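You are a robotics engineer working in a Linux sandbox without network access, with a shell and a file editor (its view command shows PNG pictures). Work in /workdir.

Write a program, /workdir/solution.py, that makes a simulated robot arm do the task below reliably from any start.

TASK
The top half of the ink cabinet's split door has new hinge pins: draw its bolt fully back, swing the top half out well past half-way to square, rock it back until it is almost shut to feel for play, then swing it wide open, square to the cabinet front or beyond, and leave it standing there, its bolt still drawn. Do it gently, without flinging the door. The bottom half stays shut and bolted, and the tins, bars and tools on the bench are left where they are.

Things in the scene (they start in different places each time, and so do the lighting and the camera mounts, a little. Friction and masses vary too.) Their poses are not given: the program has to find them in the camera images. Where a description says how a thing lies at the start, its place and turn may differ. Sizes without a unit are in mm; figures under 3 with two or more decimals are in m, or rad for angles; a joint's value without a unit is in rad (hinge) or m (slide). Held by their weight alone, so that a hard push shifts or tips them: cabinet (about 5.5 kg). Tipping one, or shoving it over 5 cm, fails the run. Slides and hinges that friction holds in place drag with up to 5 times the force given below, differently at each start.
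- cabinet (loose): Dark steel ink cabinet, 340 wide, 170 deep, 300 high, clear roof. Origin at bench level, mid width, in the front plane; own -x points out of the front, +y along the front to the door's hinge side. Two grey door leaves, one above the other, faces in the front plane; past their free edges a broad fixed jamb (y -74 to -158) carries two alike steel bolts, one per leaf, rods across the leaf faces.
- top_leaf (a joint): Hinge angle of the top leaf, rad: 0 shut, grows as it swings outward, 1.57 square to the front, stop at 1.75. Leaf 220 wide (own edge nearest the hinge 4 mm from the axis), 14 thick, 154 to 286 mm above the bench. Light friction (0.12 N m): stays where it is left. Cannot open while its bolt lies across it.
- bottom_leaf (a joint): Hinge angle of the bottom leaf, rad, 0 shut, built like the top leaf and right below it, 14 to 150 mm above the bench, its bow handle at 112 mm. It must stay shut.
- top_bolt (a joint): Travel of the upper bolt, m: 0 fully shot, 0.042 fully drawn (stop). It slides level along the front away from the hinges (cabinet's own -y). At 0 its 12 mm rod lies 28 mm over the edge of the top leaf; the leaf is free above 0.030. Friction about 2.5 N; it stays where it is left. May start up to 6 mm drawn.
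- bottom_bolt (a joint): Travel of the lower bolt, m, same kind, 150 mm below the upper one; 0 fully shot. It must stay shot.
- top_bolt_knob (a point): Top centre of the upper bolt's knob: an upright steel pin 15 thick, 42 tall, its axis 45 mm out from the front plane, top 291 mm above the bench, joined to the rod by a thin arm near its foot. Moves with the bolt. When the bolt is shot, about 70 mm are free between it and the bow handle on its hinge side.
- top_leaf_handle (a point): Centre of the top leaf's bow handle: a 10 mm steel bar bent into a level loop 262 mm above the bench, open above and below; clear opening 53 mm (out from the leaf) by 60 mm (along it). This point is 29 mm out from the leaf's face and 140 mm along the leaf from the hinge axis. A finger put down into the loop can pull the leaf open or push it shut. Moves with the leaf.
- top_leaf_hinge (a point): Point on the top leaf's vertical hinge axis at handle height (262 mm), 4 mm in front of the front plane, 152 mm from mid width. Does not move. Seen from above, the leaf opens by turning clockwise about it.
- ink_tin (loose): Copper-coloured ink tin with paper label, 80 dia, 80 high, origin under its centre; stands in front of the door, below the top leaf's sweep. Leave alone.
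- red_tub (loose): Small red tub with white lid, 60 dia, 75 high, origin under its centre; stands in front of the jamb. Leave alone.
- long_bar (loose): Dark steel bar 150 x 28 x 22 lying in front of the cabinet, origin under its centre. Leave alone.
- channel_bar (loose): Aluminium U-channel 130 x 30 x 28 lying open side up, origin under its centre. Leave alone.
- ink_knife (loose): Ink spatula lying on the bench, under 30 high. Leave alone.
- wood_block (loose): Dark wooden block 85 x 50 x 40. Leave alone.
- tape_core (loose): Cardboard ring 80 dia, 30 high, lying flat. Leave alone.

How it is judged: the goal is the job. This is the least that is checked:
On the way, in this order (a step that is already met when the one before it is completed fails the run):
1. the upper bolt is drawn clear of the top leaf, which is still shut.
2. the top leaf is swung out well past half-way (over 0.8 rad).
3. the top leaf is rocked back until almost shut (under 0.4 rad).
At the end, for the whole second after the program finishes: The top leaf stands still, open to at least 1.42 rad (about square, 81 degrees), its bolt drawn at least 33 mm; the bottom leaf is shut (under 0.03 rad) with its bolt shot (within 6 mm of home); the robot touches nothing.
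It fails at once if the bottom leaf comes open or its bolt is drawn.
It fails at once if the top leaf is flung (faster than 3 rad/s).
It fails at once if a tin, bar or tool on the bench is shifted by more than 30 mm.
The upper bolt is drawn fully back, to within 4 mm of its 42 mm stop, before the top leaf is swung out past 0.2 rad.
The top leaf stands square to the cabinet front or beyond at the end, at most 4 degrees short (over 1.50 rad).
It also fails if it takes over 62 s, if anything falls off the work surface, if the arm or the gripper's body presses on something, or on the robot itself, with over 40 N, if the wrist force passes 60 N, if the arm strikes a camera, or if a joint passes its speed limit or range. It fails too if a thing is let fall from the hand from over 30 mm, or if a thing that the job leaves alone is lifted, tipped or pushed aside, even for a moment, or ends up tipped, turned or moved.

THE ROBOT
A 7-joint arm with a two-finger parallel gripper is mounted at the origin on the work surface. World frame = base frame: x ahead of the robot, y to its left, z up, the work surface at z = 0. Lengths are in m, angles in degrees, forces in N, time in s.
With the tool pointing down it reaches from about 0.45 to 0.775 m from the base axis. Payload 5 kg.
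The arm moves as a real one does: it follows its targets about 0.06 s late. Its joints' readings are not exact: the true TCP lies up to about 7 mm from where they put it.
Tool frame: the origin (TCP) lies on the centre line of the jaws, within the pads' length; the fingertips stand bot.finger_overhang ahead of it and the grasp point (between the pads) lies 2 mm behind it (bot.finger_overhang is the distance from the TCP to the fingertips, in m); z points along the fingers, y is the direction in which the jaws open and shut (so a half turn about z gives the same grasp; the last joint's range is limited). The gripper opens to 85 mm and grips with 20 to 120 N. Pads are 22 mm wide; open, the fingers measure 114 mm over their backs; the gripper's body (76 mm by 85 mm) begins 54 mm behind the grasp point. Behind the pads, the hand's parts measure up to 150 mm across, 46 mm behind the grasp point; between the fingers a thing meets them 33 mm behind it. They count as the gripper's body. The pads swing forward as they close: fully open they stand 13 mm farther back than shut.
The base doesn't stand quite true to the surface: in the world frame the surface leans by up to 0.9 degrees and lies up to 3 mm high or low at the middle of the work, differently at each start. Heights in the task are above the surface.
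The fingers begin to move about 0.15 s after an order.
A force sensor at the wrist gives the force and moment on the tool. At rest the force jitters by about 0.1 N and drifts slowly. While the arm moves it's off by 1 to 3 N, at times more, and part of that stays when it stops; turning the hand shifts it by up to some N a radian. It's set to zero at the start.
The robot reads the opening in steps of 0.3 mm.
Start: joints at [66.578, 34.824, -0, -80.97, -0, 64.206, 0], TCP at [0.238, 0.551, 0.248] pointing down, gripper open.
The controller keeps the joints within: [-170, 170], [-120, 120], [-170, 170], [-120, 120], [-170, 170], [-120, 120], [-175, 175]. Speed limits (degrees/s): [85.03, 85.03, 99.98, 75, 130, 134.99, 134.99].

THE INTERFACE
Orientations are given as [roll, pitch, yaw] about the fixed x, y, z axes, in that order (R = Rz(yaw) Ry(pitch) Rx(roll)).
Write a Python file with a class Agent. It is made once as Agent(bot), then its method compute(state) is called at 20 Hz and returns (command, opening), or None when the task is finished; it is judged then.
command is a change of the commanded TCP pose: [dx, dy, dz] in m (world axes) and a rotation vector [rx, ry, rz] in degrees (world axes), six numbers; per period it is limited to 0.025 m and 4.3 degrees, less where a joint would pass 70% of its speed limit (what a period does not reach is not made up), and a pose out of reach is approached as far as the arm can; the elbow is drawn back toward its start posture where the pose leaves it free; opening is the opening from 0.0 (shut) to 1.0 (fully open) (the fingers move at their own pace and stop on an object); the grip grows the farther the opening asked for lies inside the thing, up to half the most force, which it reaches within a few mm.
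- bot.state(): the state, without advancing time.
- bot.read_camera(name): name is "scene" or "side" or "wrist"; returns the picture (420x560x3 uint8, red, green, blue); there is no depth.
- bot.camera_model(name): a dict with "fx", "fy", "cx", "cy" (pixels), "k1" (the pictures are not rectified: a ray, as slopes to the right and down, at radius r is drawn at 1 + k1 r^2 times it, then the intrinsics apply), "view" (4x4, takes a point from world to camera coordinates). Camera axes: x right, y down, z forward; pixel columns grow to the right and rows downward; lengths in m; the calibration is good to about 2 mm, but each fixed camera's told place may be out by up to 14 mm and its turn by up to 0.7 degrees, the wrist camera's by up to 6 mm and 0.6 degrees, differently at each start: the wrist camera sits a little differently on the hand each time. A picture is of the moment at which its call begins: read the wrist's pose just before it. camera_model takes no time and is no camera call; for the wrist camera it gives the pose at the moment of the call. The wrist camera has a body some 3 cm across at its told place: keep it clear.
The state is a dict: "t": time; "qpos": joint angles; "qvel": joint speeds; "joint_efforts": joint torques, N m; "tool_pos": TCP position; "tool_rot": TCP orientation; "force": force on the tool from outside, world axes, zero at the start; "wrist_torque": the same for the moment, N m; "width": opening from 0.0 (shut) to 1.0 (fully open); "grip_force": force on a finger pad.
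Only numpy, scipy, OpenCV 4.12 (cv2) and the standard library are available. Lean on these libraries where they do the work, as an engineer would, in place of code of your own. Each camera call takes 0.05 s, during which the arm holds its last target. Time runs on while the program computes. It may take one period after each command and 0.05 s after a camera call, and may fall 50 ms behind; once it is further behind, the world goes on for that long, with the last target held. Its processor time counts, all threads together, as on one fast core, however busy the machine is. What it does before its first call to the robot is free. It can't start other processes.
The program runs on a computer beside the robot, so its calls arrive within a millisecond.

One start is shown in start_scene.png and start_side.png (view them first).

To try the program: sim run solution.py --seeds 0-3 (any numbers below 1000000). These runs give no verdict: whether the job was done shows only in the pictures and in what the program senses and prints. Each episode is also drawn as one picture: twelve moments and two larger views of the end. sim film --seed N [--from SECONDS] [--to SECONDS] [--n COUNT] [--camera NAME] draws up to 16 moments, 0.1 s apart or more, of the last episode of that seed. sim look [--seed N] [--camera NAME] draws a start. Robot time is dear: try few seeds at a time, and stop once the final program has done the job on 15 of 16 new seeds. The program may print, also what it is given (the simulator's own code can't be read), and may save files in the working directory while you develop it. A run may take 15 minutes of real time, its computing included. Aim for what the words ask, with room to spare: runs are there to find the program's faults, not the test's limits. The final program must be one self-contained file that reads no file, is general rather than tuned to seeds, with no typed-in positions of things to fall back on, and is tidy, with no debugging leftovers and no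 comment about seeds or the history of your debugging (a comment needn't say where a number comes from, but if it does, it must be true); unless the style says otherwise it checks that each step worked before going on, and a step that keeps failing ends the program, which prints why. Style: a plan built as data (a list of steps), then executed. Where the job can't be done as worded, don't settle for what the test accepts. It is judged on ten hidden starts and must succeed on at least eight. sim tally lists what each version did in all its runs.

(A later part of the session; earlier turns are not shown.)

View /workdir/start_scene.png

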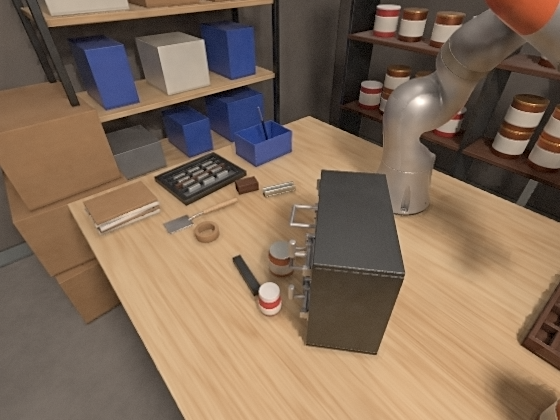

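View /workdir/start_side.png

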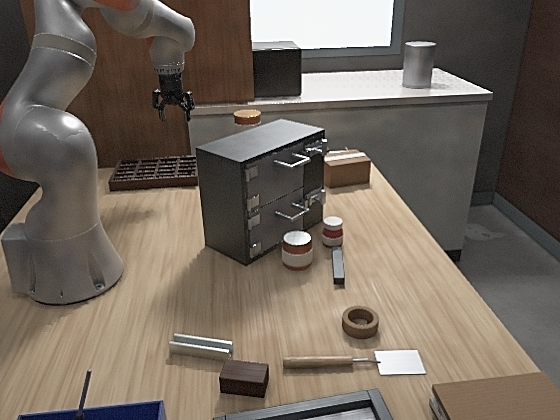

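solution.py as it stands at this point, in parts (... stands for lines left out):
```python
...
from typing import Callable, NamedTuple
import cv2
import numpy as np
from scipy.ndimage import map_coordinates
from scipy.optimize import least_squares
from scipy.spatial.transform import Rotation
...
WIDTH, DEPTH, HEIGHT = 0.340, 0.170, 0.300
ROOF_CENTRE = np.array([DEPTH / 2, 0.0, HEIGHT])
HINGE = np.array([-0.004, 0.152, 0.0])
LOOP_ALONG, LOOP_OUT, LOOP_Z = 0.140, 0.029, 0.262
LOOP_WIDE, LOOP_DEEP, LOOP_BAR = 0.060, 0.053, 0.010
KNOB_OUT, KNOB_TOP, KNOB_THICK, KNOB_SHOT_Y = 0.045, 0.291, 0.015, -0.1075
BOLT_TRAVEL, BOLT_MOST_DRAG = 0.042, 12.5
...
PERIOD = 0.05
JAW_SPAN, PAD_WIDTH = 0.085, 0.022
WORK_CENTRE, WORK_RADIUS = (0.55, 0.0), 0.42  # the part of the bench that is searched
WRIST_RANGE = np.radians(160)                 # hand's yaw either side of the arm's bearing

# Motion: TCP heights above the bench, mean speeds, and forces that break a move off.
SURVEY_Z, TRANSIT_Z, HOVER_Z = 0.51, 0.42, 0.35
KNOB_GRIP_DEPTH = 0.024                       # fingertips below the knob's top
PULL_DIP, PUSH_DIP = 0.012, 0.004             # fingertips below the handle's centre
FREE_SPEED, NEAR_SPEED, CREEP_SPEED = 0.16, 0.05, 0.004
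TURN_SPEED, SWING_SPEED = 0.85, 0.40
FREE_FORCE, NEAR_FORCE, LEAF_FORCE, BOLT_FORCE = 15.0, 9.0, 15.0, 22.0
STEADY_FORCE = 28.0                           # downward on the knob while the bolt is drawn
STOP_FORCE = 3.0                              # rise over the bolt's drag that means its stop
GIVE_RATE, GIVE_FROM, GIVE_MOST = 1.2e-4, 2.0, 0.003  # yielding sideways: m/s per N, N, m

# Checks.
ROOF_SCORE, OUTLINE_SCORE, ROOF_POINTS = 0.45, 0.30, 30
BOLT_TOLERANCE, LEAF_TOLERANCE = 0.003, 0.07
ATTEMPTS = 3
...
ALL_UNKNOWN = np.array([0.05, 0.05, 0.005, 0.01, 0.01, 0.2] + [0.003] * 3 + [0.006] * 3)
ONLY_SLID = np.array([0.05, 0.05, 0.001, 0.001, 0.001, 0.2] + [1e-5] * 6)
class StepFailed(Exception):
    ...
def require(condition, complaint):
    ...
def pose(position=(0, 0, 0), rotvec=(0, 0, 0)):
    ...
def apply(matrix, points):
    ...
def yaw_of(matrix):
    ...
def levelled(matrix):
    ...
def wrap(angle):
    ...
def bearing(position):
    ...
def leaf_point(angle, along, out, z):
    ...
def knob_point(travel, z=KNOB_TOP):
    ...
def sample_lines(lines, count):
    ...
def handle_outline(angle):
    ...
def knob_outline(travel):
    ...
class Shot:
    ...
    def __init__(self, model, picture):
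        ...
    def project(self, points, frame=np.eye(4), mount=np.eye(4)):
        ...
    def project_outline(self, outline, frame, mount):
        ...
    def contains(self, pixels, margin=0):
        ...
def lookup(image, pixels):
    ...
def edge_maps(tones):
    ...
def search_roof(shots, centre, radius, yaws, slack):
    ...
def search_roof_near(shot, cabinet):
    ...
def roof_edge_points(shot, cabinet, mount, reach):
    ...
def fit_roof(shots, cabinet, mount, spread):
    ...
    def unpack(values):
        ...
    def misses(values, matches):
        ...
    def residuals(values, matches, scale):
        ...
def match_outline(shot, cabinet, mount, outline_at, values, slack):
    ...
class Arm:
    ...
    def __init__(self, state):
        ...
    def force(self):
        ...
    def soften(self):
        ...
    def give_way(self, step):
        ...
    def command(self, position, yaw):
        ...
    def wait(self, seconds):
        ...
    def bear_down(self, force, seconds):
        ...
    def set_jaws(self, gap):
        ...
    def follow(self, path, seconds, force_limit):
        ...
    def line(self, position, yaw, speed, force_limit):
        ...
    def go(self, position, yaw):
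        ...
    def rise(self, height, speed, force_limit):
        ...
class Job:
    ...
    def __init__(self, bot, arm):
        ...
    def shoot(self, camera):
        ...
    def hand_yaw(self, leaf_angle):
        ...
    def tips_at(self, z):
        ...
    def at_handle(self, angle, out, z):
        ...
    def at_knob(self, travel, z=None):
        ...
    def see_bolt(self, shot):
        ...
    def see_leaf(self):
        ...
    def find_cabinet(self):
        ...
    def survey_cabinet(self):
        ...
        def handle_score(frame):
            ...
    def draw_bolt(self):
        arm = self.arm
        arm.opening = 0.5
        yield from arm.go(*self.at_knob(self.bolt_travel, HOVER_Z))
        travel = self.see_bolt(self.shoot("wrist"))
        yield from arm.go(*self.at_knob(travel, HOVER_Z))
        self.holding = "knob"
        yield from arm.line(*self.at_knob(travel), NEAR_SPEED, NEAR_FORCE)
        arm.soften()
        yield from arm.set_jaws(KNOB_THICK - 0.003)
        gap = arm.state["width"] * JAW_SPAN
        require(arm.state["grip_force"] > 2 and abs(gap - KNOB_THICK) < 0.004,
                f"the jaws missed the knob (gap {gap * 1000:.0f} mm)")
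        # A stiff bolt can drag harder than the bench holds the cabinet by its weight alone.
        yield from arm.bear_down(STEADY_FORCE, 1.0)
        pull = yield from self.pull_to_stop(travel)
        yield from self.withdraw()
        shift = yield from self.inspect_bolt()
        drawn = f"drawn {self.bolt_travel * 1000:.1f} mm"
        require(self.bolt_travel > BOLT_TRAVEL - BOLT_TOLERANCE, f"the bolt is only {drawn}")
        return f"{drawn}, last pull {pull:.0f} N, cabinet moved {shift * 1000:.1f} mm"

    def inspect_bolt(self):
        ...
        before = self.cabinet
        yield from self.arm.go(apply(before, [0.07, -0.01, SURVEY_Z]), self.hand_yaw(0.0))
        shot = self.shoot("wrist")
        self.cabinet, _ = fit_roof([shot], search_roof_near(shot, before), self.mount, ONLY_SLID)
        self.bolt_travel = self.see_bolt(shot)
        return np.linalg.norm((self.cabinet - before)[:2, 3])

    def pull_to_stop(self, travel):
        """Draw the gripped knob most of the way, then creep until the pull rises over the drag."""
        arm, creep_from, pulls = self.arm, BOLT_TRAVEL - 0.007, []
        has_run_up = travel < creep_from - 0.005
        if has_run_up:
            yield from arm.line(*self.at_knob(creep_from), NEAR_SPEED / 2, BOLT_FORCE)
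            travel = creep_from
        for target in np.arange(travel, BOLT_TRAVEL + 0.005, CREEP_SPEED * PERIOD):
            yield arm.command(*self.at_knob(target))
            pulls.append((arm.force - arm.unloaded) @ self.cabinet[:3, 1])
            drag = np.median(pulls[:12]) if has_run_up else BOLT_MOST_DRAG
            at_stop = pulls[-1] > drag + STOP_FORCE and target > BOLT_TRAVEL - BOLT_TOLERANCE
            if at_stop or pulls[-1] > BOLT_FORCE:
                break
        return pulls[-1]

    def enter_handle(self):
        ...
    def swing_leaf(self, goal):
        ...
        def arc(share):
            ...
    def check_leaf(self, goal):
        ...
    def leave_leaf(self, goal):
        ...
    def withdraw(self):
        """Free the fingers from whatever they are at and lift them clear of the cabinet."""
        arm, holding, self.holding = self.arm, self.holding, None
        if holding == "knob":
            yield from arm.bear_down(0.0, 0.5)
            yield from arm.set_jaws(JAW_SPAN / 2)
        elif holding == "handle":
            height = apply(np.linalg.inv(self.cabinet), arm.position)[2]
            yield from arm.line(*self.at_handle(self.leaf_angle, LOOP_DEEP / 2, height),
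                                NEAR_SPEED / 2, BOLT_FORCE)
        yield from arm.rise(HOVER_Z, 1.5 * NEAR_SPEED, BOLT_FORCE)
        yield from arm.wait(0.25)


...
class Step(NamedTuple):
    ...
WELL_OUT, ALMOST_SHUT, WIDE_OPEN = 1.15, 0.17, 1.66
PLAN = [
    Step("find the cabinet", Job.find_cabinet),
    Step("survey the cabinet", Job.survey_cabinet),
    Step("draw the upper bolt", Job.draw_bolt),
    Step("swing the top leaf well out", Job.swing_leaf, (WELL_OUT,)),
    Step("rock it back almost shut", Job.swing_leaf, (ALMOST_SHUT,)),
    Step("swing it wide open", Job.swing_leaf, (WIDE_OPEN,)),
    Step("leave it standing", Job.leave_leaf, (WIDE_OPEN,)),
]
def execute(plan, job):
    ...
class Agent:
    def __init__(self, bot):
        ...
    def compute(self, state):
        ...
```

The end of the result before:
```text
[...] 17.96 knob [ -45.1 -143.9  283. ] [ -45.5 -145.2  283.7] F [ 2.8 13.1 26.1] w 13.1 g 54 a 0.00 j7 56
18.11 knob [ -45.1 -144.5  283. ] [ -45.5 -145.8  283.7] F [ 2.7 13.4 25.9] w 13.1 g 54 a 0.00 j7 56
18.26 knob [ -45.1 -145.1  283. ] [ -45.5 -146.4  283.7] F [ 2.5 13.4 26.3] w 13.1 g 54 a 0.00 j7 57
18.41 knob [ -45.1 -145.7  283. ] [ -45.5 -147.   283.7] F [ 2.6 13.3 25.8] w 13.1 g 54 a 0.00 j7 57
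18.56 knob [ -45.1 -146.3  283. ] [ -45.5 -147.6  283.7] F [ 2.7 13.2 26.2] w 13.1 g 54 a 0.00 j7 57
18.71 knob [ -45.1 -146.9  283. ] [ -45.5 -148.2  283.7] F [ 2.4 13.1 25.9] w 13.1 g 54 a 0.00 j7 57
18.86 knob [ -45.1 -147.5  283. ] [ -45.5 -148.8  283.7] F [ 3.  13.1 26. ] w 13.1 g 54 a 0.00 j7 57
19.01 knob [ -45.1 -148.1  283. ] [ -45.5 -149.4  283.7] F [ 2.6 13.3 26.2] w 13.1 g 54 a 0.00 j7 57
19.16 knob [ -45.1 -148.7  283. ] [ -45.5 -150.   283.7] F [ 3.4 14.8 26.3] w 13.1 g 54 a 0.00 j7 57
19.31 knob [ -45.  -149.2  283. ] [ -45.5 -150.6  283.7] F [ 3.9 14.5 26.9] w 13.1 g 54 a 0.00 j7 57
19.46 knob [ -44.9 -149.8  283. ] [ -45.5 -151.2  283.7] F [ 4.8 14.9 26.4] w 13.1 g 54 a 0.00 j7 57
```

```bash
cd /workdir; cat > lp.py <<'E'
import numpy as np
from scipy.optimize import linprog
C=np.array([[0,-.17],[0,.17],[.17,-.17],[.17,.17]])
def normals(W,P,Fx,F,p):
    A=np.c_[np.ones(4),C].T; b=np.array([W+P,W*.075+P*p[0]+Fx*p[2],P*p[1]-F*p[2]])
    act=np.ones(4,bool)
    for _ in range(2):
        n=np.zeros(4); n[act]=np.linalg.lstsq(A[:,act],b,rcond=None)[0]
        if n.min()>=-1e-9: return n
        act[n.argmin()]=False
def ok(mu,W,P,Fx,F,T,p):
    n=normals(W,P,Fx,F,p)
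    if n is None: return False
    a=np.linspace(0,2*np.pi,16,endpoint=False); A=[];b=[]
    for i in range(4):
        for t in a:
            r=np.zeros(9); r[2*i:2*i+2]=np.cos(t),np.sin(t); A.append(r); b.append(mu*n[i])
    E=np.zeros((3,9)); E[0,0:8:2]=1;E[1,1:8:2]=1;E[2,0:8:2]=-C[:,1];E[2,1:8:2]=C[:,0];E[2,8]=1
    return linprog(np.zeros(9),A,b,E,[-Fx,F,F*p[0]+Fx*p[1]],bounds=[(None,None)]*8+[(-T,T)]).status==0
def cap(*a,T=0.5,p=(-.045,-.135,.275)):
    lo,hi=0,30
    for _ in range(9):
        m=(lo+hi)/2
        if ok(*a,m,T,p): lo=m
        else: hi=m
    return round(lo,1)
for T in (0,.5):
  for P in (0,15,26,35,45):
    print(T,P,[cap(.23,54,P,Fx,T=T) for Fx in (-6,-4,-2,0,2,4)])
E
python3 lp.py
```

```text
0 0 [10.4, 10.5, 10.5, 10.1, 9.3, 7.9]
0 15 [13.7, 13.5, 13.2, 13.2, 12.7, 12.0]
0 26 [16.1, 15.8, 15.6, 15.4, 15.2, 14.5]
0 35 [18.0, 17.8, 17.5, 17.3, 17.1, 16.5]
0 45 [20.1, 19.9, 19.7, 19.5, 19.2, 18.9]
0.5 0 [11.0, 11.7, 11.6, 11.3, 10.6, 9.6]
0.5 15 [14.6, 14.9, 14.8, 14.6, 14.2, 13.4]
0.5 26 [17.3, 17.4, 17.3, 17.1, 16.7, 16.0]
0.5 35 [19.5, 19.4, 19.3, 19.2, 18.8, 18.2]
0.5 45 [21.8, 21.6, 21.5, 21.4, 21.1, 20.5]
```

```bash
cd /workdir; cat solution.py > ex.py; cat >> ex.py <<'E'

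PLAN[:]=PLAN[:3]
_p=Job.pull_to_stop
def pts(self,travel):
    r=yield from _p(self,travel)
    arm=self.arm; t=-(apply(np.linalg.inv(self.cabinet),arm.position)[1]-KNOB_SHOT_Y)
    for P in (28,38,15,2):
        yield from arm.bear_down(P,1.2)
        o=[]
        for i in range(20):
            t+=.0002; yield arm.command(*self.at_knob(t))
            if i%4==3:o.append(((arm.force-arm.unloaded)@self.cabinet[:3,:3]).round(1).tolist())
        print(P,o)
    return r
Job.pull_to_stop=pts
E
sim run ex.py --seeds 9
```

```text
seed 9: ran (34.21 s, 0.26 s of it while the program computed)
  peaks (forces smoothed over 0.04 s; joint_speed as a share of its limit): {'wrist_N': 40.73, 'joint_speed': 0.58}
  printed:
      1.1 s  find the cabinet: roof at [ 0.5   -0.035]
     10.2 s  survey the cabinet: origin at [ 0.543 -0.114  0.001], turned 116.2 degrees
    28 [[1.6, 11.6, 28.2], [3.3, 13.9, 28.7], [3.8, 14.4, 28.6], [4.2, 14.7, 28.3], [4.6, 14.8, 28.4]]
    38 [[1.7, 12.1, 36.2], [2.9, 15.1, 37.0], [3.5, 15.6, 37.5], [3.6, 16.2, 37.1], [3.5, 16.6, 37.4]]
    15 [[5.0, 14.3, 19.2], [3.8, 14.4, 18.0], [3.5, 14.2, 17.7], [3.5, 14.1, 17.0], [3.4, 14.1, 16.6]]
    2 [[4.0, 12.1, 4.5], [3.5, 11.8, 3.8], [3.2, 12.3, 3.6], [3.0, 11.7, 3.7], [3.3, 11.7, 3.4]]
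     32.9 s  draw the upper bolt: drawn 41.5 mm, last pull 14 N, cabinet moved 16.1 mm
    Done
seed 9 drawn, picture: /workdir/pics/film_19_9.png
1 run
```

```bash
cd /workdir; python3 - <<'E'
v=open('solution.py').read()
def R(a,b):
    global v
    assert v.count(a)==1,a
    v=v.replace(a,b)
R("STEADY_FORCE = 28.0                           # downward on the knob while the bolt is drawn\n",
"PRESS_LEAST, PRESS_MOST = 20.0, 36.0          # downward on the knob while the bolt is drawn\nPRESS_PER_PULL = 3.2\n")
R("bear_down(STEADY_FORCE, 1.0)","bear_down(PRESS_LEAST, 1.0)")
R('''            yield from arm.line(*self.at_knob(creep_from), NEAR_SPEED / 2, BOLT_FORCE)
''','''            for command in arm.line(*self.at_knob(creep_from), NEAR_SPEED / 2, GRIP_FORCE):
                yield command
                arm.press = np.clip(PRESS_PER_PULL * self.pull(), arm.press, PRESS_MOST)
''')
R("pulls.append((arm.force - arm.unloaded) @ self.cabinet[:3, 1])","pulls.append(self.pull())")
R('''    def pull_to_stop''','''    def pull(self):
        """Force with which the bolt resists being drawn."""
        return (self.arm.force - self.arm.unloaded) @ self.cabinet[:3, 1]

    def pull_to_stop''')
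R("FREE_FORCE, NEAR_FORCE, LEAF_FORCE, BOLT_FORCE = 15.0, 9.0, 15.0, 22.0","FREE_FORCE, NEAR_FORCE, LEAF_FORCE, BOLT_FORCE = 15.0, 9.0, 15.0, 30.0")
R("NEAR_SPEED / 2, GRIP_FORCE","NEAR_SPEED / 2, BOLT_FORCE")
R("pulls[-1] > BOLT_FORCE:","pulls[-1] > BOLT_MOST_DRAG + 2 * STOP_FORCE:")
R("NEAR_SPEED / 2, BOLT_FORCE)\n        yield from arm.rise(HOVER_Z, 1.5 * NEAR_SPEED, BOLT_FORCE)","NEAR_SPEED / 2, RETREAT_FORCE)\n        yield from arm.rise(HOVER_Z, 1.5 * NEAR_SPEED, RETREAT_FORCE)")
R("BOLT_FORCE = 15.0, 9.0, 15.0, 30.0","BOLT_FORCE, RETREAT_FORCE = 15.0, 9.0, 15.0, 30.0, 22.0")
R("        pull = yield from self.pull_to_stop","        last_pull = yield from self.pull_to_stop")
R("last pull {pull:.0f}","last pull {last_pull:.0f}")
open('solution.py','w').write(v)
E
cat solution.py; awk 'length>100' solution.py; sim run solution.py --seeds 100-103
```

```text
"""Unbolt the top leaf of the ink cabinet's door, try its swing, and leave it wide open.

The fixed cameras find the cabinet's roof. Three wrist pictures then give its exact pose and the
wrist camera's mounting error. The jaws grip the bolt's knob, bear down on it to keep the loose
cabinet from sliding, and draw it until the stop is felt. Shut, they then dip into the bow handle
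and lead the leaf around its hinge. The wrist camera checks the result of every step.
Lengths are in m, angles in rad, forces in N.
"""
from typing import Callable, NamedTuple

import cv2
import numpy as np
from scipy.ndimage import map_coordinates
from scipy.optimize import least_squares
from scipy.spatial.transform import Rotation

cv2.setNumThreads(1)

# Cabinet geometry in its own frame (m): x into the front, y toward the hinges, z up.
WIDTH, DEPTH, HEIGHT = 0.340, 0.170, 0.300
ROOF_CENTRE = np.array([DEPTH / 2, 0.0, HEIGHT])
HINGE = np.array([-0.004, 0.152, 0.0])
LOOP_ALONG, LOOP_OUT, LOOP_Z = 0.140, 0.029, 0.262
LOOP_WIDE, LOOP_DEEP, LOOP_BAR = 0.060, 0.053, 0.010
KNOB_OUT, KNOB_TOP, KNOB_THICK, KNOB_SHOT_Y = 0.045, 0.291, 0.015, -0.1075
BOLT_TRAVEL, BOLT_MOST_DRAG = 0.042, 12.5

# Robot.
PERIOD = 0.05
JAW_SPAN, PAD_WIDTH = 0.085, 0.022
WORK_CENTRE, WORK_RADIUS = (0.55, 0.0), 0.42  # the part of the bench that is searched
WRIST_RANGE = np.radians(160)                 # hand's yaw either side of the arm's bearing

# Motion: TCP heights above the bench, mean speeds, and forces that break a move off.
SURVEY_Z, TRANSIT_Z, HOVER_Z = 0.51, 0.42, 0.35
KNOB_GRIP_DEPTH = 0.024                       # fingertips below the knob's top
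PULL_DIP, PUSH_DIP = 0.012, 0.004             # fingertips below the handle's centre
FREE_SPEED, NEAR_SPEED, CREEP_SPEED = 0.16, 0.05, 0.004
TURN_SPEED, SWING_SPEED = 0.85, 0.40
FREE_FORCE, NEAR_FORCE, LEAF_FORCE, BOLT_FORCE, RETREAT_FORCE = 15.0, 9.0, 15.0, 30.0, 22.0
PRESS_LEAST, PRESS_MOST = 20.0, 36.0          # downward on the knob while the bolt is drawn
PRESS_PER_PULL = 3.2
STOP_FORCE = 3.0                              # rise over the bolt's drag that means its stop
GIVE_RATE, GIVE_FROM, GIVE_MOST = 1.2e-4, 2.0, 0.003  # yielding sideways: m/s per N, N, m

# Checks.
ROOF_SCORE, OUTLINE_SCORE, ROOF_POINTS = 0.45, 0.30, 30
BOLT_TOLERANCE, LEAF_TOLERANCE = 0.003, 0.07
ATTEMPTS = 3

# Expected errors in a roof fit: cabinet's shift and turn, wrist camera's shift and turn.
ALL_UNKNOWN = np.array([0.05, 0.05, 0.005, 0.01, 0.01, 0.2] + [0.003] * 3 + [0.006] * 3)
ONLY_SLID = np.array([0.05, 0.05, 0.001, 0.001, 0.001, 0.2] + [1e-5] * 6)


class StepFailed(Exception):
    """A step did not have the effect it should."""


def require(condition, complaint):
    if not condition:
        raise StepFailed(complaint)


# ---------------------------------------------------------------- geometry

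def pose(position=(0, 0, 0), rotvec=(0, 0, 0)):
    matrix = np.eye(4)
    matrix[:3, :3] = Rotation.from_rotvec(rotvec).as_matrix()
    matrix[:3, 3] = position
    return matrix


def apply(matrix, points):
    return np.asarray(points) @ matrix[:3, :3].T + matrix[:3, 3]


def yaw_of(matrix):
    return np.arctan2(matrix[1, 0], matrix[0, 0])


def levelled(matrix):
    """The same place and turn on the bench, without height or lean."""
    return pose([*matrix[:2, 3], 0], (0, 0, yaw_of(matrix)))


def wrap(angle):
    return (angle + np.pi) % (2 * np.pi) - np.pi


def bearing(position):
    return np.arctan2(position[1], position[0])


def leaf_point(angle, along, out, z):
    """Cabinet-frame place of a point `along` the top leaf and `out` from its face."""
    return apply(pose(HINGE, (0, 0, -angle)), [-out - HINGE[0], -along, z])


def knob_point(travel, z=KNOB_TOP):
    return np.array([-KNOB_OUT, KNOB_SHOT_Y - travel, z])


def sample_lines(lines, count):
    """Points spread over straight lines, with the line's direction at each."""
    share = np.linspace(0.06, 0.94, count)[:, None]
    points = [a + share * (b - a) for a, b in lines]
    directions = [np.tile((b - a) / np.linalg.norm(b - a), (count, 1)) for a, b in lines]
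    return np.vstack(points), np.vstack(directions)


def handle_outline(angle):
    """Inner and outer edges of the bow handle's outer half, which the fingers do not hide."""
    lines = []
    for grow in (0.0, LOOP_BAR):
        near, far = LOOP_ALONG - LOOP_WIDE / 2 - grow, LOOP_ALONG + LOOP_WIDE / 2 + grow
        root, bar = LOOP_OUT, LOOP_DEEP + grow
        corners = [leaf_point(angle, along, out, LOOP_Z)
                   for along, out in ((near, root), (near, bar), (far, bar), (far, root))]
        lines += zip(corners, corners[1:])
    return sample_lines(lines, 14)


def knob_outline(travel):
    """Rim of the knob's top at a bolt travel."""
    turn = np.linspace(0, 2 * np.pi, 32, endpoint=False)
    radial = np.column_stack([np.cos(turn), np.sin(turn), 0 * turn])
    return knob_point(travel) + radial * KNOB_THICK / 2, np.cross([0, 0, 1], radial)


# ------------------------------------------------------------------ vision

class Shot:
    """A picture with the camera model that belongs to it."""

    def __init__(self, model, picture):
        self.model = model
        self.view = np.asarray(model["view"])
        smooth = cv2.GaussianBlur(picture.astype(np.float32), (0, 0), 0.7)
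        log = np.log(smooth + 12)
        self.grey = smooth.mean(axis=2)
        # Log brightness and warmth: their steps hardly depend on the lighting.
        self.tones = np.dstack([log.mean(axis=2), 2 * (log[..., 0] - log[..., 2])])

    def project(self, points, frame=np.eye(4), mount=np.eye(4)):
        """Pixels of points given in `frame`; `mount` corrects the camera's told pose."""
        seen = apply(mount @ self.view @ frame, points)
        ray = seen[..., :2] / np.maximum(seen[..., 2:], 1e-3)
        m = self.model
        ray = ray * (1 + m["k1"] * np.minimum((ray ** 2).sum(-1, keepdims=True), 2.0))
        return ray * [m["fx"], m["fy"]] + [m["cx"], m["cy"]]

    def project_outline(self, outline, frame, mount):
        """Pixels of an outline and its unit normals in the picture."""
        points, directions = outline
        pixels = self.project(points, frame, mount)
        along = self.project(points + 1e-3 * directions, frame, mount) - pixels
        along /= np.linalg.norm(along, axis=-1, keepdims=True) + 1e-9
        return pixels, along[..., ::-1] * [1, -1]

    def contains(self, pixels, margin=0):
        size = np.array(self.grey.shape[::-1])
        return ((pixels >= margin) & (pixels < size - 1 - margin)).all(axis=-1)


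def lookup(image, pixels):
    return map_coordinates(image, [pixels[..., 1], pixels[..., 0]], order=1, mode="nearest")


def edge_maps(tones):
    """How surely each pixel lies on an edge across x and on one across y, 0 to 1."""
    gx, gy = ((cv2.Sobel(tones, -1, *order, scale=1 / 8) ** 2) for order in ((1, 0), (0, 1)))
    gx, gy = gx[..., 0] + gx[..., 1], gy[..., 0] + gy[..., 1]
    total = gx + gy + 0.03 ** 2
    return (gx - 2 * gy).clip(0) / total, (gy - 2 * gx).clip(0) / total


def search_roof(shots, centre, radius, yaws, slack):
    """Cabinet pose that best fits the roof's rectangle in pictures warped to roof height.

    `slack` is how far the cameras may disagree. The door may be on either long side.
    """
    cell = 0.005
    half = round((radius + WIDTH / 2 + 0.02) / cell)
    axis = np.arange(-half, half + 1) * cell
    x, y = np.meshgrid(axis, axis)
    plane = np.dstack([x + centre[0], y + centre[1], np.full_like(x, HEIGHT)])
    tops = []
    for shot in shots:
        pixels = shot.project(plane)
        top = cv2.remap(shot.tones, pixels.astype(np.float32), None, cv2.INTER_LINEAR)
        top[~shot.contains(pixels)] = np.nan
        tops.append(top)
    deep, wide = round(DEPTH / 2 / cell), round(WIDTH / 2 / cell)
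    spread = np.ones((2 * round(slack / cell) + 1,) * 2)
    allowed = (np.hypot(x, y) <= radius).astype(np.uint8)
    found = []
    for yaw in yaws:
        turn = cv2.getRotationMatrix2D((half, half), np.degrees(yaw), 1)
        total = 0
        for top in tops:
            turned = cv2.warpAffine(top, turn, x.shape, borderValue=(np.nan,) * 2)
            ex, ey = map(np.nan_to_num, edge_maps(turned))
            ex = cv2.dilate(cv2.blur(ex, (1, 2 * wide + 1)), np.ones((1, 3)))
            ey = cv2.dilate(cv2.blur(ey, (2 * deep + 1, 1)), np.ones((3, 1)))
            sides = (np.roll(ex, deep, 1) + np.roll(ex, -deep, 1)
                     + np.roll(ey, wide, 0) + np.roll(ey, -wide, 0)) / 4
            total = total + cv2.GaussianBlur(cv2.dilate(sides, spread), (0, 0), 1.0) / len(tops)
        _, score, _, (i, j) = cv2.minMaxLoc(total, allowed)
        offset = np.array([axis[i], axis[j], 0]) - [DEPTH / 2, 0, 0]
        found.append((score, pose([*centre[:2], 0], (0, 0, yaw)) @ pose(offset)))
    score, cabinet = max(found, key=lambda entry: entry[0])
    require(score > ROOF_SCORE, f"the cabinet's roof is not in sight (score {score:.2f})")
    return cabinet


def search_roof_near(shot, cabinet):
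    """Shift and turn a rough cabinet pose onto the roof as one wrist picture shows it."""
    yaws = yaw_of(cabinet) + np.radians(np.arange(-15, 16))
    found = search_roof([shot], apply(cabinet, ROOF_CENTRE), 0.08, yaws, slack=0)
    return found @ np.linalg.inv(levelled(cabinet)) @ cabinet


def roof_edge_points(shot, cabinet, mount, reach):
    """Roof outline points, the nearest strong edge to each within `reach` pixels, and normals."""
    corners = ROOF_CENTRE + np.array([[-1, -1, 0], [1, -1, 0], [1, 1, 0], [-1, 1, 0]]) * [
        DEPTH / 2, WIDTH / 2, 0]
    eye = np.linalg.inv(mount @ shot.view @ cabinet)[:3, 3]
    # An edge stands clean against the bench only if the wall below it is hidden.
    lines = [(a, b) for a, b in zip(corners, np.roll(corners, -1, axis=0))
             if np.cross(b - a, eye - a)[2] > 0]
    outline = sample_lines(lines, 30)
    pixels, normals = shot.project_outline(outline, cabinet, mount)
    offsets = np.arange(-reach, reach + 0.1, 0.25)
    probes = pixels[:, None] + offsets[:, None] * normals[:, None]
    step = np.abs(lookup(shot.grey, probes + 0.5 * normals[:, None])
                  - lookup(shot.grey, probes - 0.5 * normals[:, None]))
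    edges = probes[np.arange(len(pixels)), step.argmax(axis=1)]
    keep = shot.contains(pixels, reach + 1) & (step.max(axis=1) > 4)
    return outline[0][keep], edges[keep], normals[keep]


def fit_roof(shots, cabinet, mount, spread):
    """Refine the cabinet's pose and the wrist camera's mounting error on the roof's edges.

    `spread` says how far each of their twelve values may be off.
    """
    def unpack(values):
        return cabinet @ pose(values[:3], values[3:6]), pose(values[6:9], values[9:]) @ mount

    def misses(values, matches):
        poses = unpack(values)
        return [((shot.project(points, *poses) - edges) * normals).sum(axis=1)
                for shot, (points, edges, normals) in zip(shots, matches)]

    def residuals(values, matches, scale):
        miss = np.concatenate(misses(values, matches))
        robust = np.sign(miss) * scale * np.sqrt(np.log1p((miss / scale) ** 2))
        return np.concatenate([robust, values / spread])

    values = np.zeros(12)
    for reach in (24, 8, 3):
        matches = [roof_edge_points(shot, *unpack(values), reach) for shot in shots]
        values = least_squares(residuals, values, x_scale=spread, ftol=1e-4, max_nfev=20,
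                               args=(matches, reach / 4)).x
    agreeing = min((np.abs(miss) < 1).sum() for miss in misses(values, matches))
    require(agreeing >= ROOF_POINTS, f"the roof's edges fit badly ({agreeing} points agree)")
    return unpack(values)


def match_outline(shot, cabinet, mount, outline_at, values, slack):
    """Find the joint value whose outline lies best on the picture's edges.

    The outline may also slide either way by the vector `slack`.
    Returns the score, 0 to 1, and the value.
    """
    points, directions = map(np.array, zip(*map(outline_at, values)))
    points = points + np.linspace(-1, 1, 15)[:, None, None, None] * slack
    pixels, normals = shot.project_outline((points, directions), cabinet, mount)
    across, total = 0, 0.03 ** 2
    for tone in cv2.split(shot.tones):
        gx, gy = (lookup(cv2.Sobel(tone, -1, *order, scale=1 / 8), pixels)
                  for order in ((1, 0), (0, 1)))
        across = across + (gx * normals[..., 0] + gy * normals[..., 1]) ** 2
        total = total + gx ** 2 + gy ** 2
    scores = ((across / total) ** 2 * shot.contains(pixels)).mean(axis=-1)
    scores = scores.max(axis=0)
    return scores.max(), values[scores.argmax()]


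# ------------------------------------------------------------------ motion

class Arm:
    """Moves of the downward-pointing hand. Each is a generator of per-period commands."""

    def __init__(self, state):
        self.state = state
        self.opening = state["width"]
        self.position = np.array(state["tool_pos"])
        self.yaw = np.radians(state["tool_rot"][2])
        self.unloaded = None     # force reading without contact, while the hand is to yield
        self.give = np.zeros(3)  # how far it has yielded
        self.press = 0.0         # downward force that it keeps up while yielding

    @property
    def force(self):
        return np.array(self.state["force"])

    def soften(self):
        """From now until the next free move, yield to forces across the hand's path."""
        self.unloaded, self.give = self.force, np.zeros(3)

    def give_way(self, step):
        if self.unloaded is None:
            return np.zeros(3)
        heading = step / (np.linalg.norm(step) + 1e-9)
        load = self.force - self.unloaded - [0, 0, self.press]
        side = load - heading * (load @ heading)
        excess = side * (1 - GIVE_FROM / max(np.linalg.norm(side), GIVE_FROM))
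        before = self.give
        self.give = np.clip(before + GIVE_RATE * PERIOD * excess, -GIVE_MOST, GIVE_MOST)
        return self.give - before

    def command(self, position, yaw):
        yaw = np.clip(yaw, bearing(position) - WRIST_RANGE, bearing(position) + WRIST_RANGE)
        step = position - self.position
        change = [*(step + self.give_way(step)), 0.0, 0.0, np.degrees(yaw - self.yaw)]
        self.position, self.yaw = position, yaw
        return change, self.opening

    def wait(self, seconds):
        for _ in range(round(seconds / PERIOD)):
            yield self.command(self.position, self.yaw)

    def bear_down(self, force, seconds):
        self.press = force
        yield from self.wait(seconds)

    def set_jaws(self, gap):
        """Order a gap between the pads and wait until the fingers stand still."""
        self.opening = gap / JAW_SPAN
        yield from self.wait(0.2)
        for _ in range(15):
            before = self.state["width"]
            yield from self.wait(0.1)
            if abs(self.state["width"] - before) < 0.005:
                return
< truncated lines 348-362 >
...                     seconds, force_limit)

    def go(self, position, yaw):
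        """Move through free space, making up what the joints' speed limits cut off."""
        self.unloaded = None
        for _ in range(3):
            yield from self.line(position, yaw, FREE_SPEED, FREE_FORCE)
            yield from self.wait(0.25)
            slip = wrap(np.radians(self.state["tool_rot"][2]) - self.yaw)
            self.position, self.yaw = np.array(self.state["tool_pos"]), self.yaw + slip
            if np.linalg.norm(self.position - position) < 0.001 and abs(slip) < 0.01:
                return
        raise StepFailed(f"the arm cannot reach {np.round(position, 3)}")

    def rise(self, height, speed, force_limit):
        target = np.array([*self.position[:2], max(height, self.position[2])])
        yield from self.line(target, self.yaw, speed, force_limit)


# --------------------------------------------------------------------- job

class Job:
    """The steps of the task and what is known about the cabinet so far."""

    def __init__(self, bot, arm):
        self.bot, self.arm = bot, arm
        self.cabinet = None      # pose of the cabinet in the world
        self.mount = np.eye(4)   # correction to the wrist camera's told pose
        self.bolt_travel = 0.0
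        self.leaf_angle = 0.0
        self.holding = None      # "knob" or "handle" while the fingers are down at one

    def shoot(self, camera):
        return Shot(self.bot.camera_model(camera), self.bot.read_camera(camera))

    def hand_yaw(self, leaf_angle):
        """Yaw that puts the jaws along the leaf and the wrist camera before its face."""
        arm_bearing, half_swing = bearing(self.cabinet[:3, 3]), np.pi / 4
        midway = arm_bearing + wrap(yaw_of(self.cabinet) + np.pi - half_swing - arm_bearing)
        return midway + half_swing - leaf_angle

    def tips_at(self, z):
        """Height of the TCP with the fingertips at height z."""
        return z + self.bot.finger_overhang

    def at_handle(self, angle, out, z):
        """Hand pose in or over the bow handle, `out` from the leaf's face."""
        return apply(self.cabinet, leaf_point(angle, LOOP_ALONG, out, z)), self.hand_yaw(angle)

    def at_knob(self, travel, z=None):
        """Hand pose with the pads around the knob, or at height z above it."""
        if z is None:
            z = self.tips_at(KNOB_TOP - KNOB_GRIP_DEPTH)
        return apply(self.cabinet, knob_point(travel, z)), self.hand_yaw(0.0)

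    def see_bolt(self, shot):
        score, travel = match_outline(
            shot, self.cabinet, self.mount, knob_outline,
            np.arange(-0.008, BOLT_TRAVEL + 0.008, 0.0005), np.array([0.005, 0, 0]))
        require(score > OUTLINE_SCORE, f"the bolt's knob is not in sight (score {score:.2f})")
        return travel

    def see_leaf(self):
        slack = leaf_point(self.leaf_angle, 0.004, 0, 0) - leaf_point(self.leaf_angle, 0, 0, 0)
        score, angle = match_outline(
            self.shoot("wrist"), self.cabinet, self.mount, handle_outline,
            self.leaf_angle + np.arange(-0.3, 0.3, 0.004), slack)
        require(score > OUTLINE_SCORE, f"the leaf's handle is not in sight (score {score:.2f})")
        self.leaf_angle = angle
        return angle

    def find_cabinet(self):
        yield from self.arm.rise(TRANSIT_Z, FREE_SPEED, FREE_FORCE)
        self.cabinet = search_roof(
            [self.shoot("scene"), self.shoot("side")], WORK_CENTRE, WORK_RADIUS,
            np.radians(np.arange(0, 180, 2)), slack=0.015)
        return f"roof at {np.round(apply(self.cabinet, ROOF_CENTRE)[:2], 3)}"

    def survey_cabinet(self):
        """Look down on the roof with the hand turned three ways, then tell front from back."""
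        cabinet, shots = self.cabinet, []
        centre = apply(cabinet, ROOF_CENTRE)
        first_yaw = bearing(centre) + (yaw_of(cabinet) - bearing(centre)) % np.pi
        for yaw in first_yaw - np.array([0, 0.5, 1]) * np.pi:
            # Stand back a little so that the camera, ahead of the hand, is over the roof.
            spot = centre[:2] - 0.025 * np.array([np.cos(yaw), np.sin(yaw)])
            yield from self.arm.go(np.array([*spot, SURVEY_Z]), yaw)
            shots.append(self.shoot("wrist"))
            if len(shots) == 1:
                cabinet = search_roof_near(shots[0], cabinet)
                centre = apply(cabinet, ROOF_CENTRE)
        cabinet, self.mount = fit_roof(shots, cabinet, np.eye(4), ALL_UNKNOWN)

        def handle_score(frame):
            return max(match_outline(shot, frame, self.mount, handle_outline, [0.0],
                                     np.array([0.003, 0, 0]))[0] for shot in shots)

        self.cabinet = max(cabinet, cabinet @ pose((DEPTH, 0, 0), (0, 0, np.pi)), key=handle_score)
        require(handle_score(self.cabinet) > OUTLINE_SCORE, "no shut leaf's handle on either side")
        return (f"origin at {np.round(self.cabinet[:3, 3], 3)}, "
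                f"turned {np.degrees(yaw_of(self.cabinet)):.1f} degrees")

    def draw_bolt(self):
        arm = self.arm
        arm.opening = 0.5
        yield from arm.go(*self.at_knob(self.bolt_travel, HOVER_Z))
        travel = self.see_bolt(self.shoot("wrist"))
        yield from arm.go(*self.at_knob(travel, HOVER_Z))
        self.holding = "knob"
        yield from arm.line(*self.at_knob(travel), NEAR_SPEED, NEAR_FORCE)
        arm.soften()
        yield from arm.set_jaws(KNOB_THICK - 0.003)
        gap = arm.state["width"] * JAW_SPAN
        require(arm.state["grip_force"] > 2 and abs(gap - KNOB_THICK) < 0.004,
                f"the jaws missed the knob (gap {gap * 1000:.0f} mm)")
        # A stiff bolt can drag harder than the bench holds the cabinet by its weight alone.
        yield from arm.bear_down(PRESS_LEAST, 1.0)
        last_pull = yield from self.pull_to_stop(travel)
        yield from self.withdraw()
        shift = yield from self.inspect_bolt()
        drawn = f"drawn {self.bolt_travel * 1000:.1f} mm"
        require(self.bolt_travel > BOLT_TRAVEL - BOLT_TOLERANCE, f"the bolt is only {drawn}")
        return f"{drawn}, last pull {last_pull:.0f} N, cabinet moved {shift * 1000:.1f} mm"

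    def inspect_bolt(self):
        """Measure cabinet and bolt in one picture; return how far the cabinet has slid."""
        before = self.cabinet
        yield from self.arm.go(apply(before, [0.07, -0.01, SURVEY_Z]), self.hand_yaw(0.0))
        shot = self.shoot("wrist")
        self.cabinet, _ = fit_roof([shot], search_roof_near(shot, before), self.mount, ONLY_SLID)
        self.bolt_travel = self.see_bolt(shot)
        return np.linalg.norm((self.cabinet - before)[:2, 3])

    def pull(self):
        """Force with which the bolt resists being drawn."""
        return (self.arm.force - self.arm.unloaded) @ self.cabinet[:3, 1]

    def pull_to_stop(self, travel):
        """Draw the gripped knob most of the way, then creep until the pull rises over the drag."""
        arm, creep_from, pulls = self.arm, BOLT_TRAVEL - 0.007, []
        has_run_up = travel < creep_from - 0.005
        if has_run_up:
            for command in arm.line(*self.at_knob(creep_from), NEAR_SPEED / 2, BOLT_FORCE):
                yield command
                arm.press = np.clip(PRESS_PER_PULL * self.pull(), arm.press, PRESS_MOST)
            travel = creep_from
        for target in np.arange(travel, BOLT_TRAVEL + 0.005, CREEP_SPEED * PERIOD):
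            yield arm.command(*self.at_knob(target))
            pulls.append(self.pull())
            drag = np.median(pulls[:12]) if has_run_up else BOLT_MOST_DRAG
            at_stop = pulls[-1] > drag + STOP_FORCE and target > BOLT_TRAVEL - BOLT_TOLERANCE
            if at_stop or pulls[-1] > BOLT_MOST_DRAG + 2 * STOP_FORCE:
                break
        return pulls[-1]

    def enter_handle(self):
        arm = self.arm
        arm.opening = 0.0
        yield from arm.go(*self.at_handle(self.leaf_angle, LOOP_OUT, HOVER_Z))
        yield from arm.set_jaws(0.0)
        angle = self.see_leaf()
        yield from arm.go(*self.at_handle(angle, LOOP_OUT, HOVER_Z))
        self.holding = "handle"
        yield from arm.line(*self.at_handle(angle, LOOP_OUT, self.tips_at(LOOP_Z - PULL_DIP)),
                            NEAR_SPEED, NEAR_FORCE)
        arm.soften()

    def swing_leaf(self, goal):
        """Lead the leaf to an angle: pull on the handle's bar, or push on the leaf's face."""
        if self.holding != "handle":
            yield from self.enter_handle()
        arm, start = self.arm, self.leaf_angle
        if goal > start:
            out, z = LOOP_DEEP - PAD_WIDTH / 2, self.tips_at(LOOP_Z - PULL_DIP)
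        else:  # higher, so that the links above the pads clear the leaf's top
            out, z = PAD_WIDTH / 2, self.tips_at(LOOP_Z - PUSH_DIP)

        def arc(share):
            self.leaf_angle = start + share * (goal - start)
            return self.at_handle(self.leaf_angle, out, z)

        yield from arm.line(*self.at_handle(start, out, z), NEAR_SPEED / 2, LEAF_FORCE)
        yield from arm.follow(arc, abs(goal - start) / SWING_SPEED, LEAF_FORCE)
        yield from arm.wait(0.25)
        return self.check_leaf(goal)

    def check_leaf(self, goal):
        angle = self.see_leaf()
        require(abs(angle - goal) < LEAF_TOLERANCE,
                f"the leaf stands at {angle:.2f} rad, not at {goal:.2f}")
        return f"leaf seen at {angle:.2f} rad"

    def leave_leaf(self, goal):
        """Take the hand away, first setting the leaf right if it does not stand at the goal."""
        if abs(self.leaf_angle - goal) >= LEAF_TOLERANCE:
            yield from self.swing_leaf(goal)
        yield from self.withdraw()
        return self.check_leaf(goal)

    def withdraw(self):
        """Free the fingers from whatever they are at and lift them clear of the cabinet."""
        arm, holding, self.holding = self.arm, self.holding, None
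        if holding == "knob":
            yield from arm.bear_down(0.0, 0.5)
            yield from arm.set_jaws(JAW_SPAN / 2)
        elif holding == "handle":
            height = apply(np.linalg.inv(self.cabinet), arm.position)[2]
            yield from arm.line(*self.at_handle(self.leaf_angle, LOOP_DEEP / 2, height),
                                NEAR_SPEED / 2, RETREAT_FORCE)
        yield from arm.rise(HOVER_Z, 1.5 * NEAR_SPEED, RETREAT_FORCE)
        yield from arm.wait(0.25)


# -------------------------------------------------------------------- plan

class Step(NamedTuple):
    name: str
    action: Callable
    arguments: tuple = ()


WELL_OUT, ALMOST_SHUT, WIDE_OPEN = 1.15, 0.17, 1.66

PLAN = [
    Step("find the cabinet", Job.find_cabinet),
    Step("survey the cabinet", Job.survey_cabinet),
    Step("draw the upper bolt", Job.draw_bolt),
    Step("swing the top leaf well out", Job.swing_leaf, (WELL_OUT,)),
    Step("rock it back almost shut", Job.swing_leaf, (ALMOST_SHUT,)),
    Step("swing it wide open", Job.swing_leaf, (WIDE_OPEN,)),
    Step("leave it standing", Job.leave_leaf, (WIDE_OPEN,)),
]


def execute(plan, job):
    """Carry the steps out in order; retry one that fails, and stop if it keeps failing."""
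    for step in plan:
        for attempt in range(1, ATTEMPTS + 1):
            try:
                outcome = yield from step.action(job, *step.arguments)
                print(f"{job.arm.state['t']:5.1f} s  {step.name}: {outcome}")
                break
            except StepFailed as failure:
                print(f"{job.arm.state['t']:5.1f} s  {step.name}: try {attempt} failed: {failure}")
            try:
                yield from job.withdraw()
            except StepFailed as failure:
                print(f"Stopped: cannot withdraw the hand: {failure}")
                return
        else:
            print(f"Stopped: could not {step.name} in {ATTEMPTS} tries")
            return
    print("Done")


class Agent:
    def __init__(self, bot):
        self.arm = Arm(bot.state())
        self.commands = execute(PLAN, Job(bot, self.arm))

    def compute(self, state):
        self.arm.state = state
        return next(self.commands, None)
seed 100: ran (42.62 s, 0.27 s of it while the program computed)
  peaks (forces smoothed over 0.04 s; joint_speed as a share of its limit): {'wrist_N': 23.96, 'joint_speed': 0.58}
  printed:
      1.1 s  find the cabinet: roof at [0.479 0.189]
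      8.9 s  survey the cabinet: origin at [ 0.545  0.152 -0.   ], turned 134.8 degrees
     22.2 s  draw the upper bolt: drawn 41.5 mm, last pull 10 N, cabinet moved 0.6 mm
     29.9 s  swing the top leaf well out: leaf seen at 1.13 rad
     33.9 s  rock it back almost shut: leaf seen at 0.17 rad
     39.2 s  swing it wide open: leaf seen at 1.65 rad
     41.3 s  leave it standing: leaf seen at 1.65 rad
    Done
seed 101: ran (42.27 s, 0.27 s of it while the program computed)
  peaks (forces smoothed over 0.04 s; joint_speed as a share of its limit): {'wrist_N': 32.58, 'joint_speed': 0.62}
  printed:
      1.1 s  find the cabinet: roof at [0.402 0.144]
      8.9 s  survey the cabinet: origin at [ 0.482  0.147 -0.002], turned 167.0 degrees
     21.8 s  draw the upper bolt: drawn 42.5 mm, last pull 13 N, cabinet moved 0.2 mm
     29.5 s  swing the top leaf well out: leaf seen at 1.13 rad
     33.5 s  rock it back almost shut: leaf seen at 0.16 rad
     38.8 s  swing it wide open: leaf seen at 1.64 rad
     40.9 s  leave it standing: leaf seen at 1.65 rad
    Done
seed 102: ran (42.78 s, 0.28 s of it while the program computed)
  peaks (forces smoothed over 0.04 s; joint_speed as a share of its limit): {'wrist_N': 20.43, 'joint_speed': 0.59}
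  printed:
      1.1 s  find the cabinet: roof at [0.556 0.042]
      9.9 s  survey the cabinet: origin at [ 0.575 -0.008 -0.005], turned 101.6 degrees
     22.2 s  draw the upper bolt: drawn 41.5 mm, last pull 7 N, cabinet moved 0.4 mm
     29.9 s  swing the top leaf well out: leaf seen at 1.15 rad
     34.0 s  rock it back almost shut: leaf seen at 0.17 rad
     39.3 s  swing it wide open: leaf seen at 1.66 rad
     41.4 s  leave it standing: leaf seen at 1.66 rad
    Done
seed 103: ran (43.73 s, 0.28 s of it while the program computed)
  peaks (forces smoothed over 0.04 s; joint_speed as a share of its limit): {'wrist_N': 38.53, 'joint_speed': 0.57}
  printed:
      1.1 s  find the cabinet: roof at [0.545 0.061]
      9.8 s  survey the cabinet: origin at [ 0.57  -0.046 -0.002], turned 103.3 degrees
     23.3 s  draw the upper bolt: drawn 42.0 mm, last pull 15 N, cabinet moved 0.7 mm
     30.9 s  swing the top leaf well out: leaf seen at 1.15 rad
     35.0 s  rock it back almost shut: leaf seen at 0.17 rad
     40.3 s  swing it wide open: leaf seen at 1.66 rad
     42.4 s  leave it standing: leaf seen at 1.66 rad
    Done
seed 100 drawn, picture: /workdir/pics/film_23_100.png
seed 101 drawn, picture: /workdir/pics/film_23_101.png
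seed 102 drawn, picture: /workdir/pics/film_23_102.png
seed 103 drawn, picture: /workdir/pics/film_23_103.png
4 run
```

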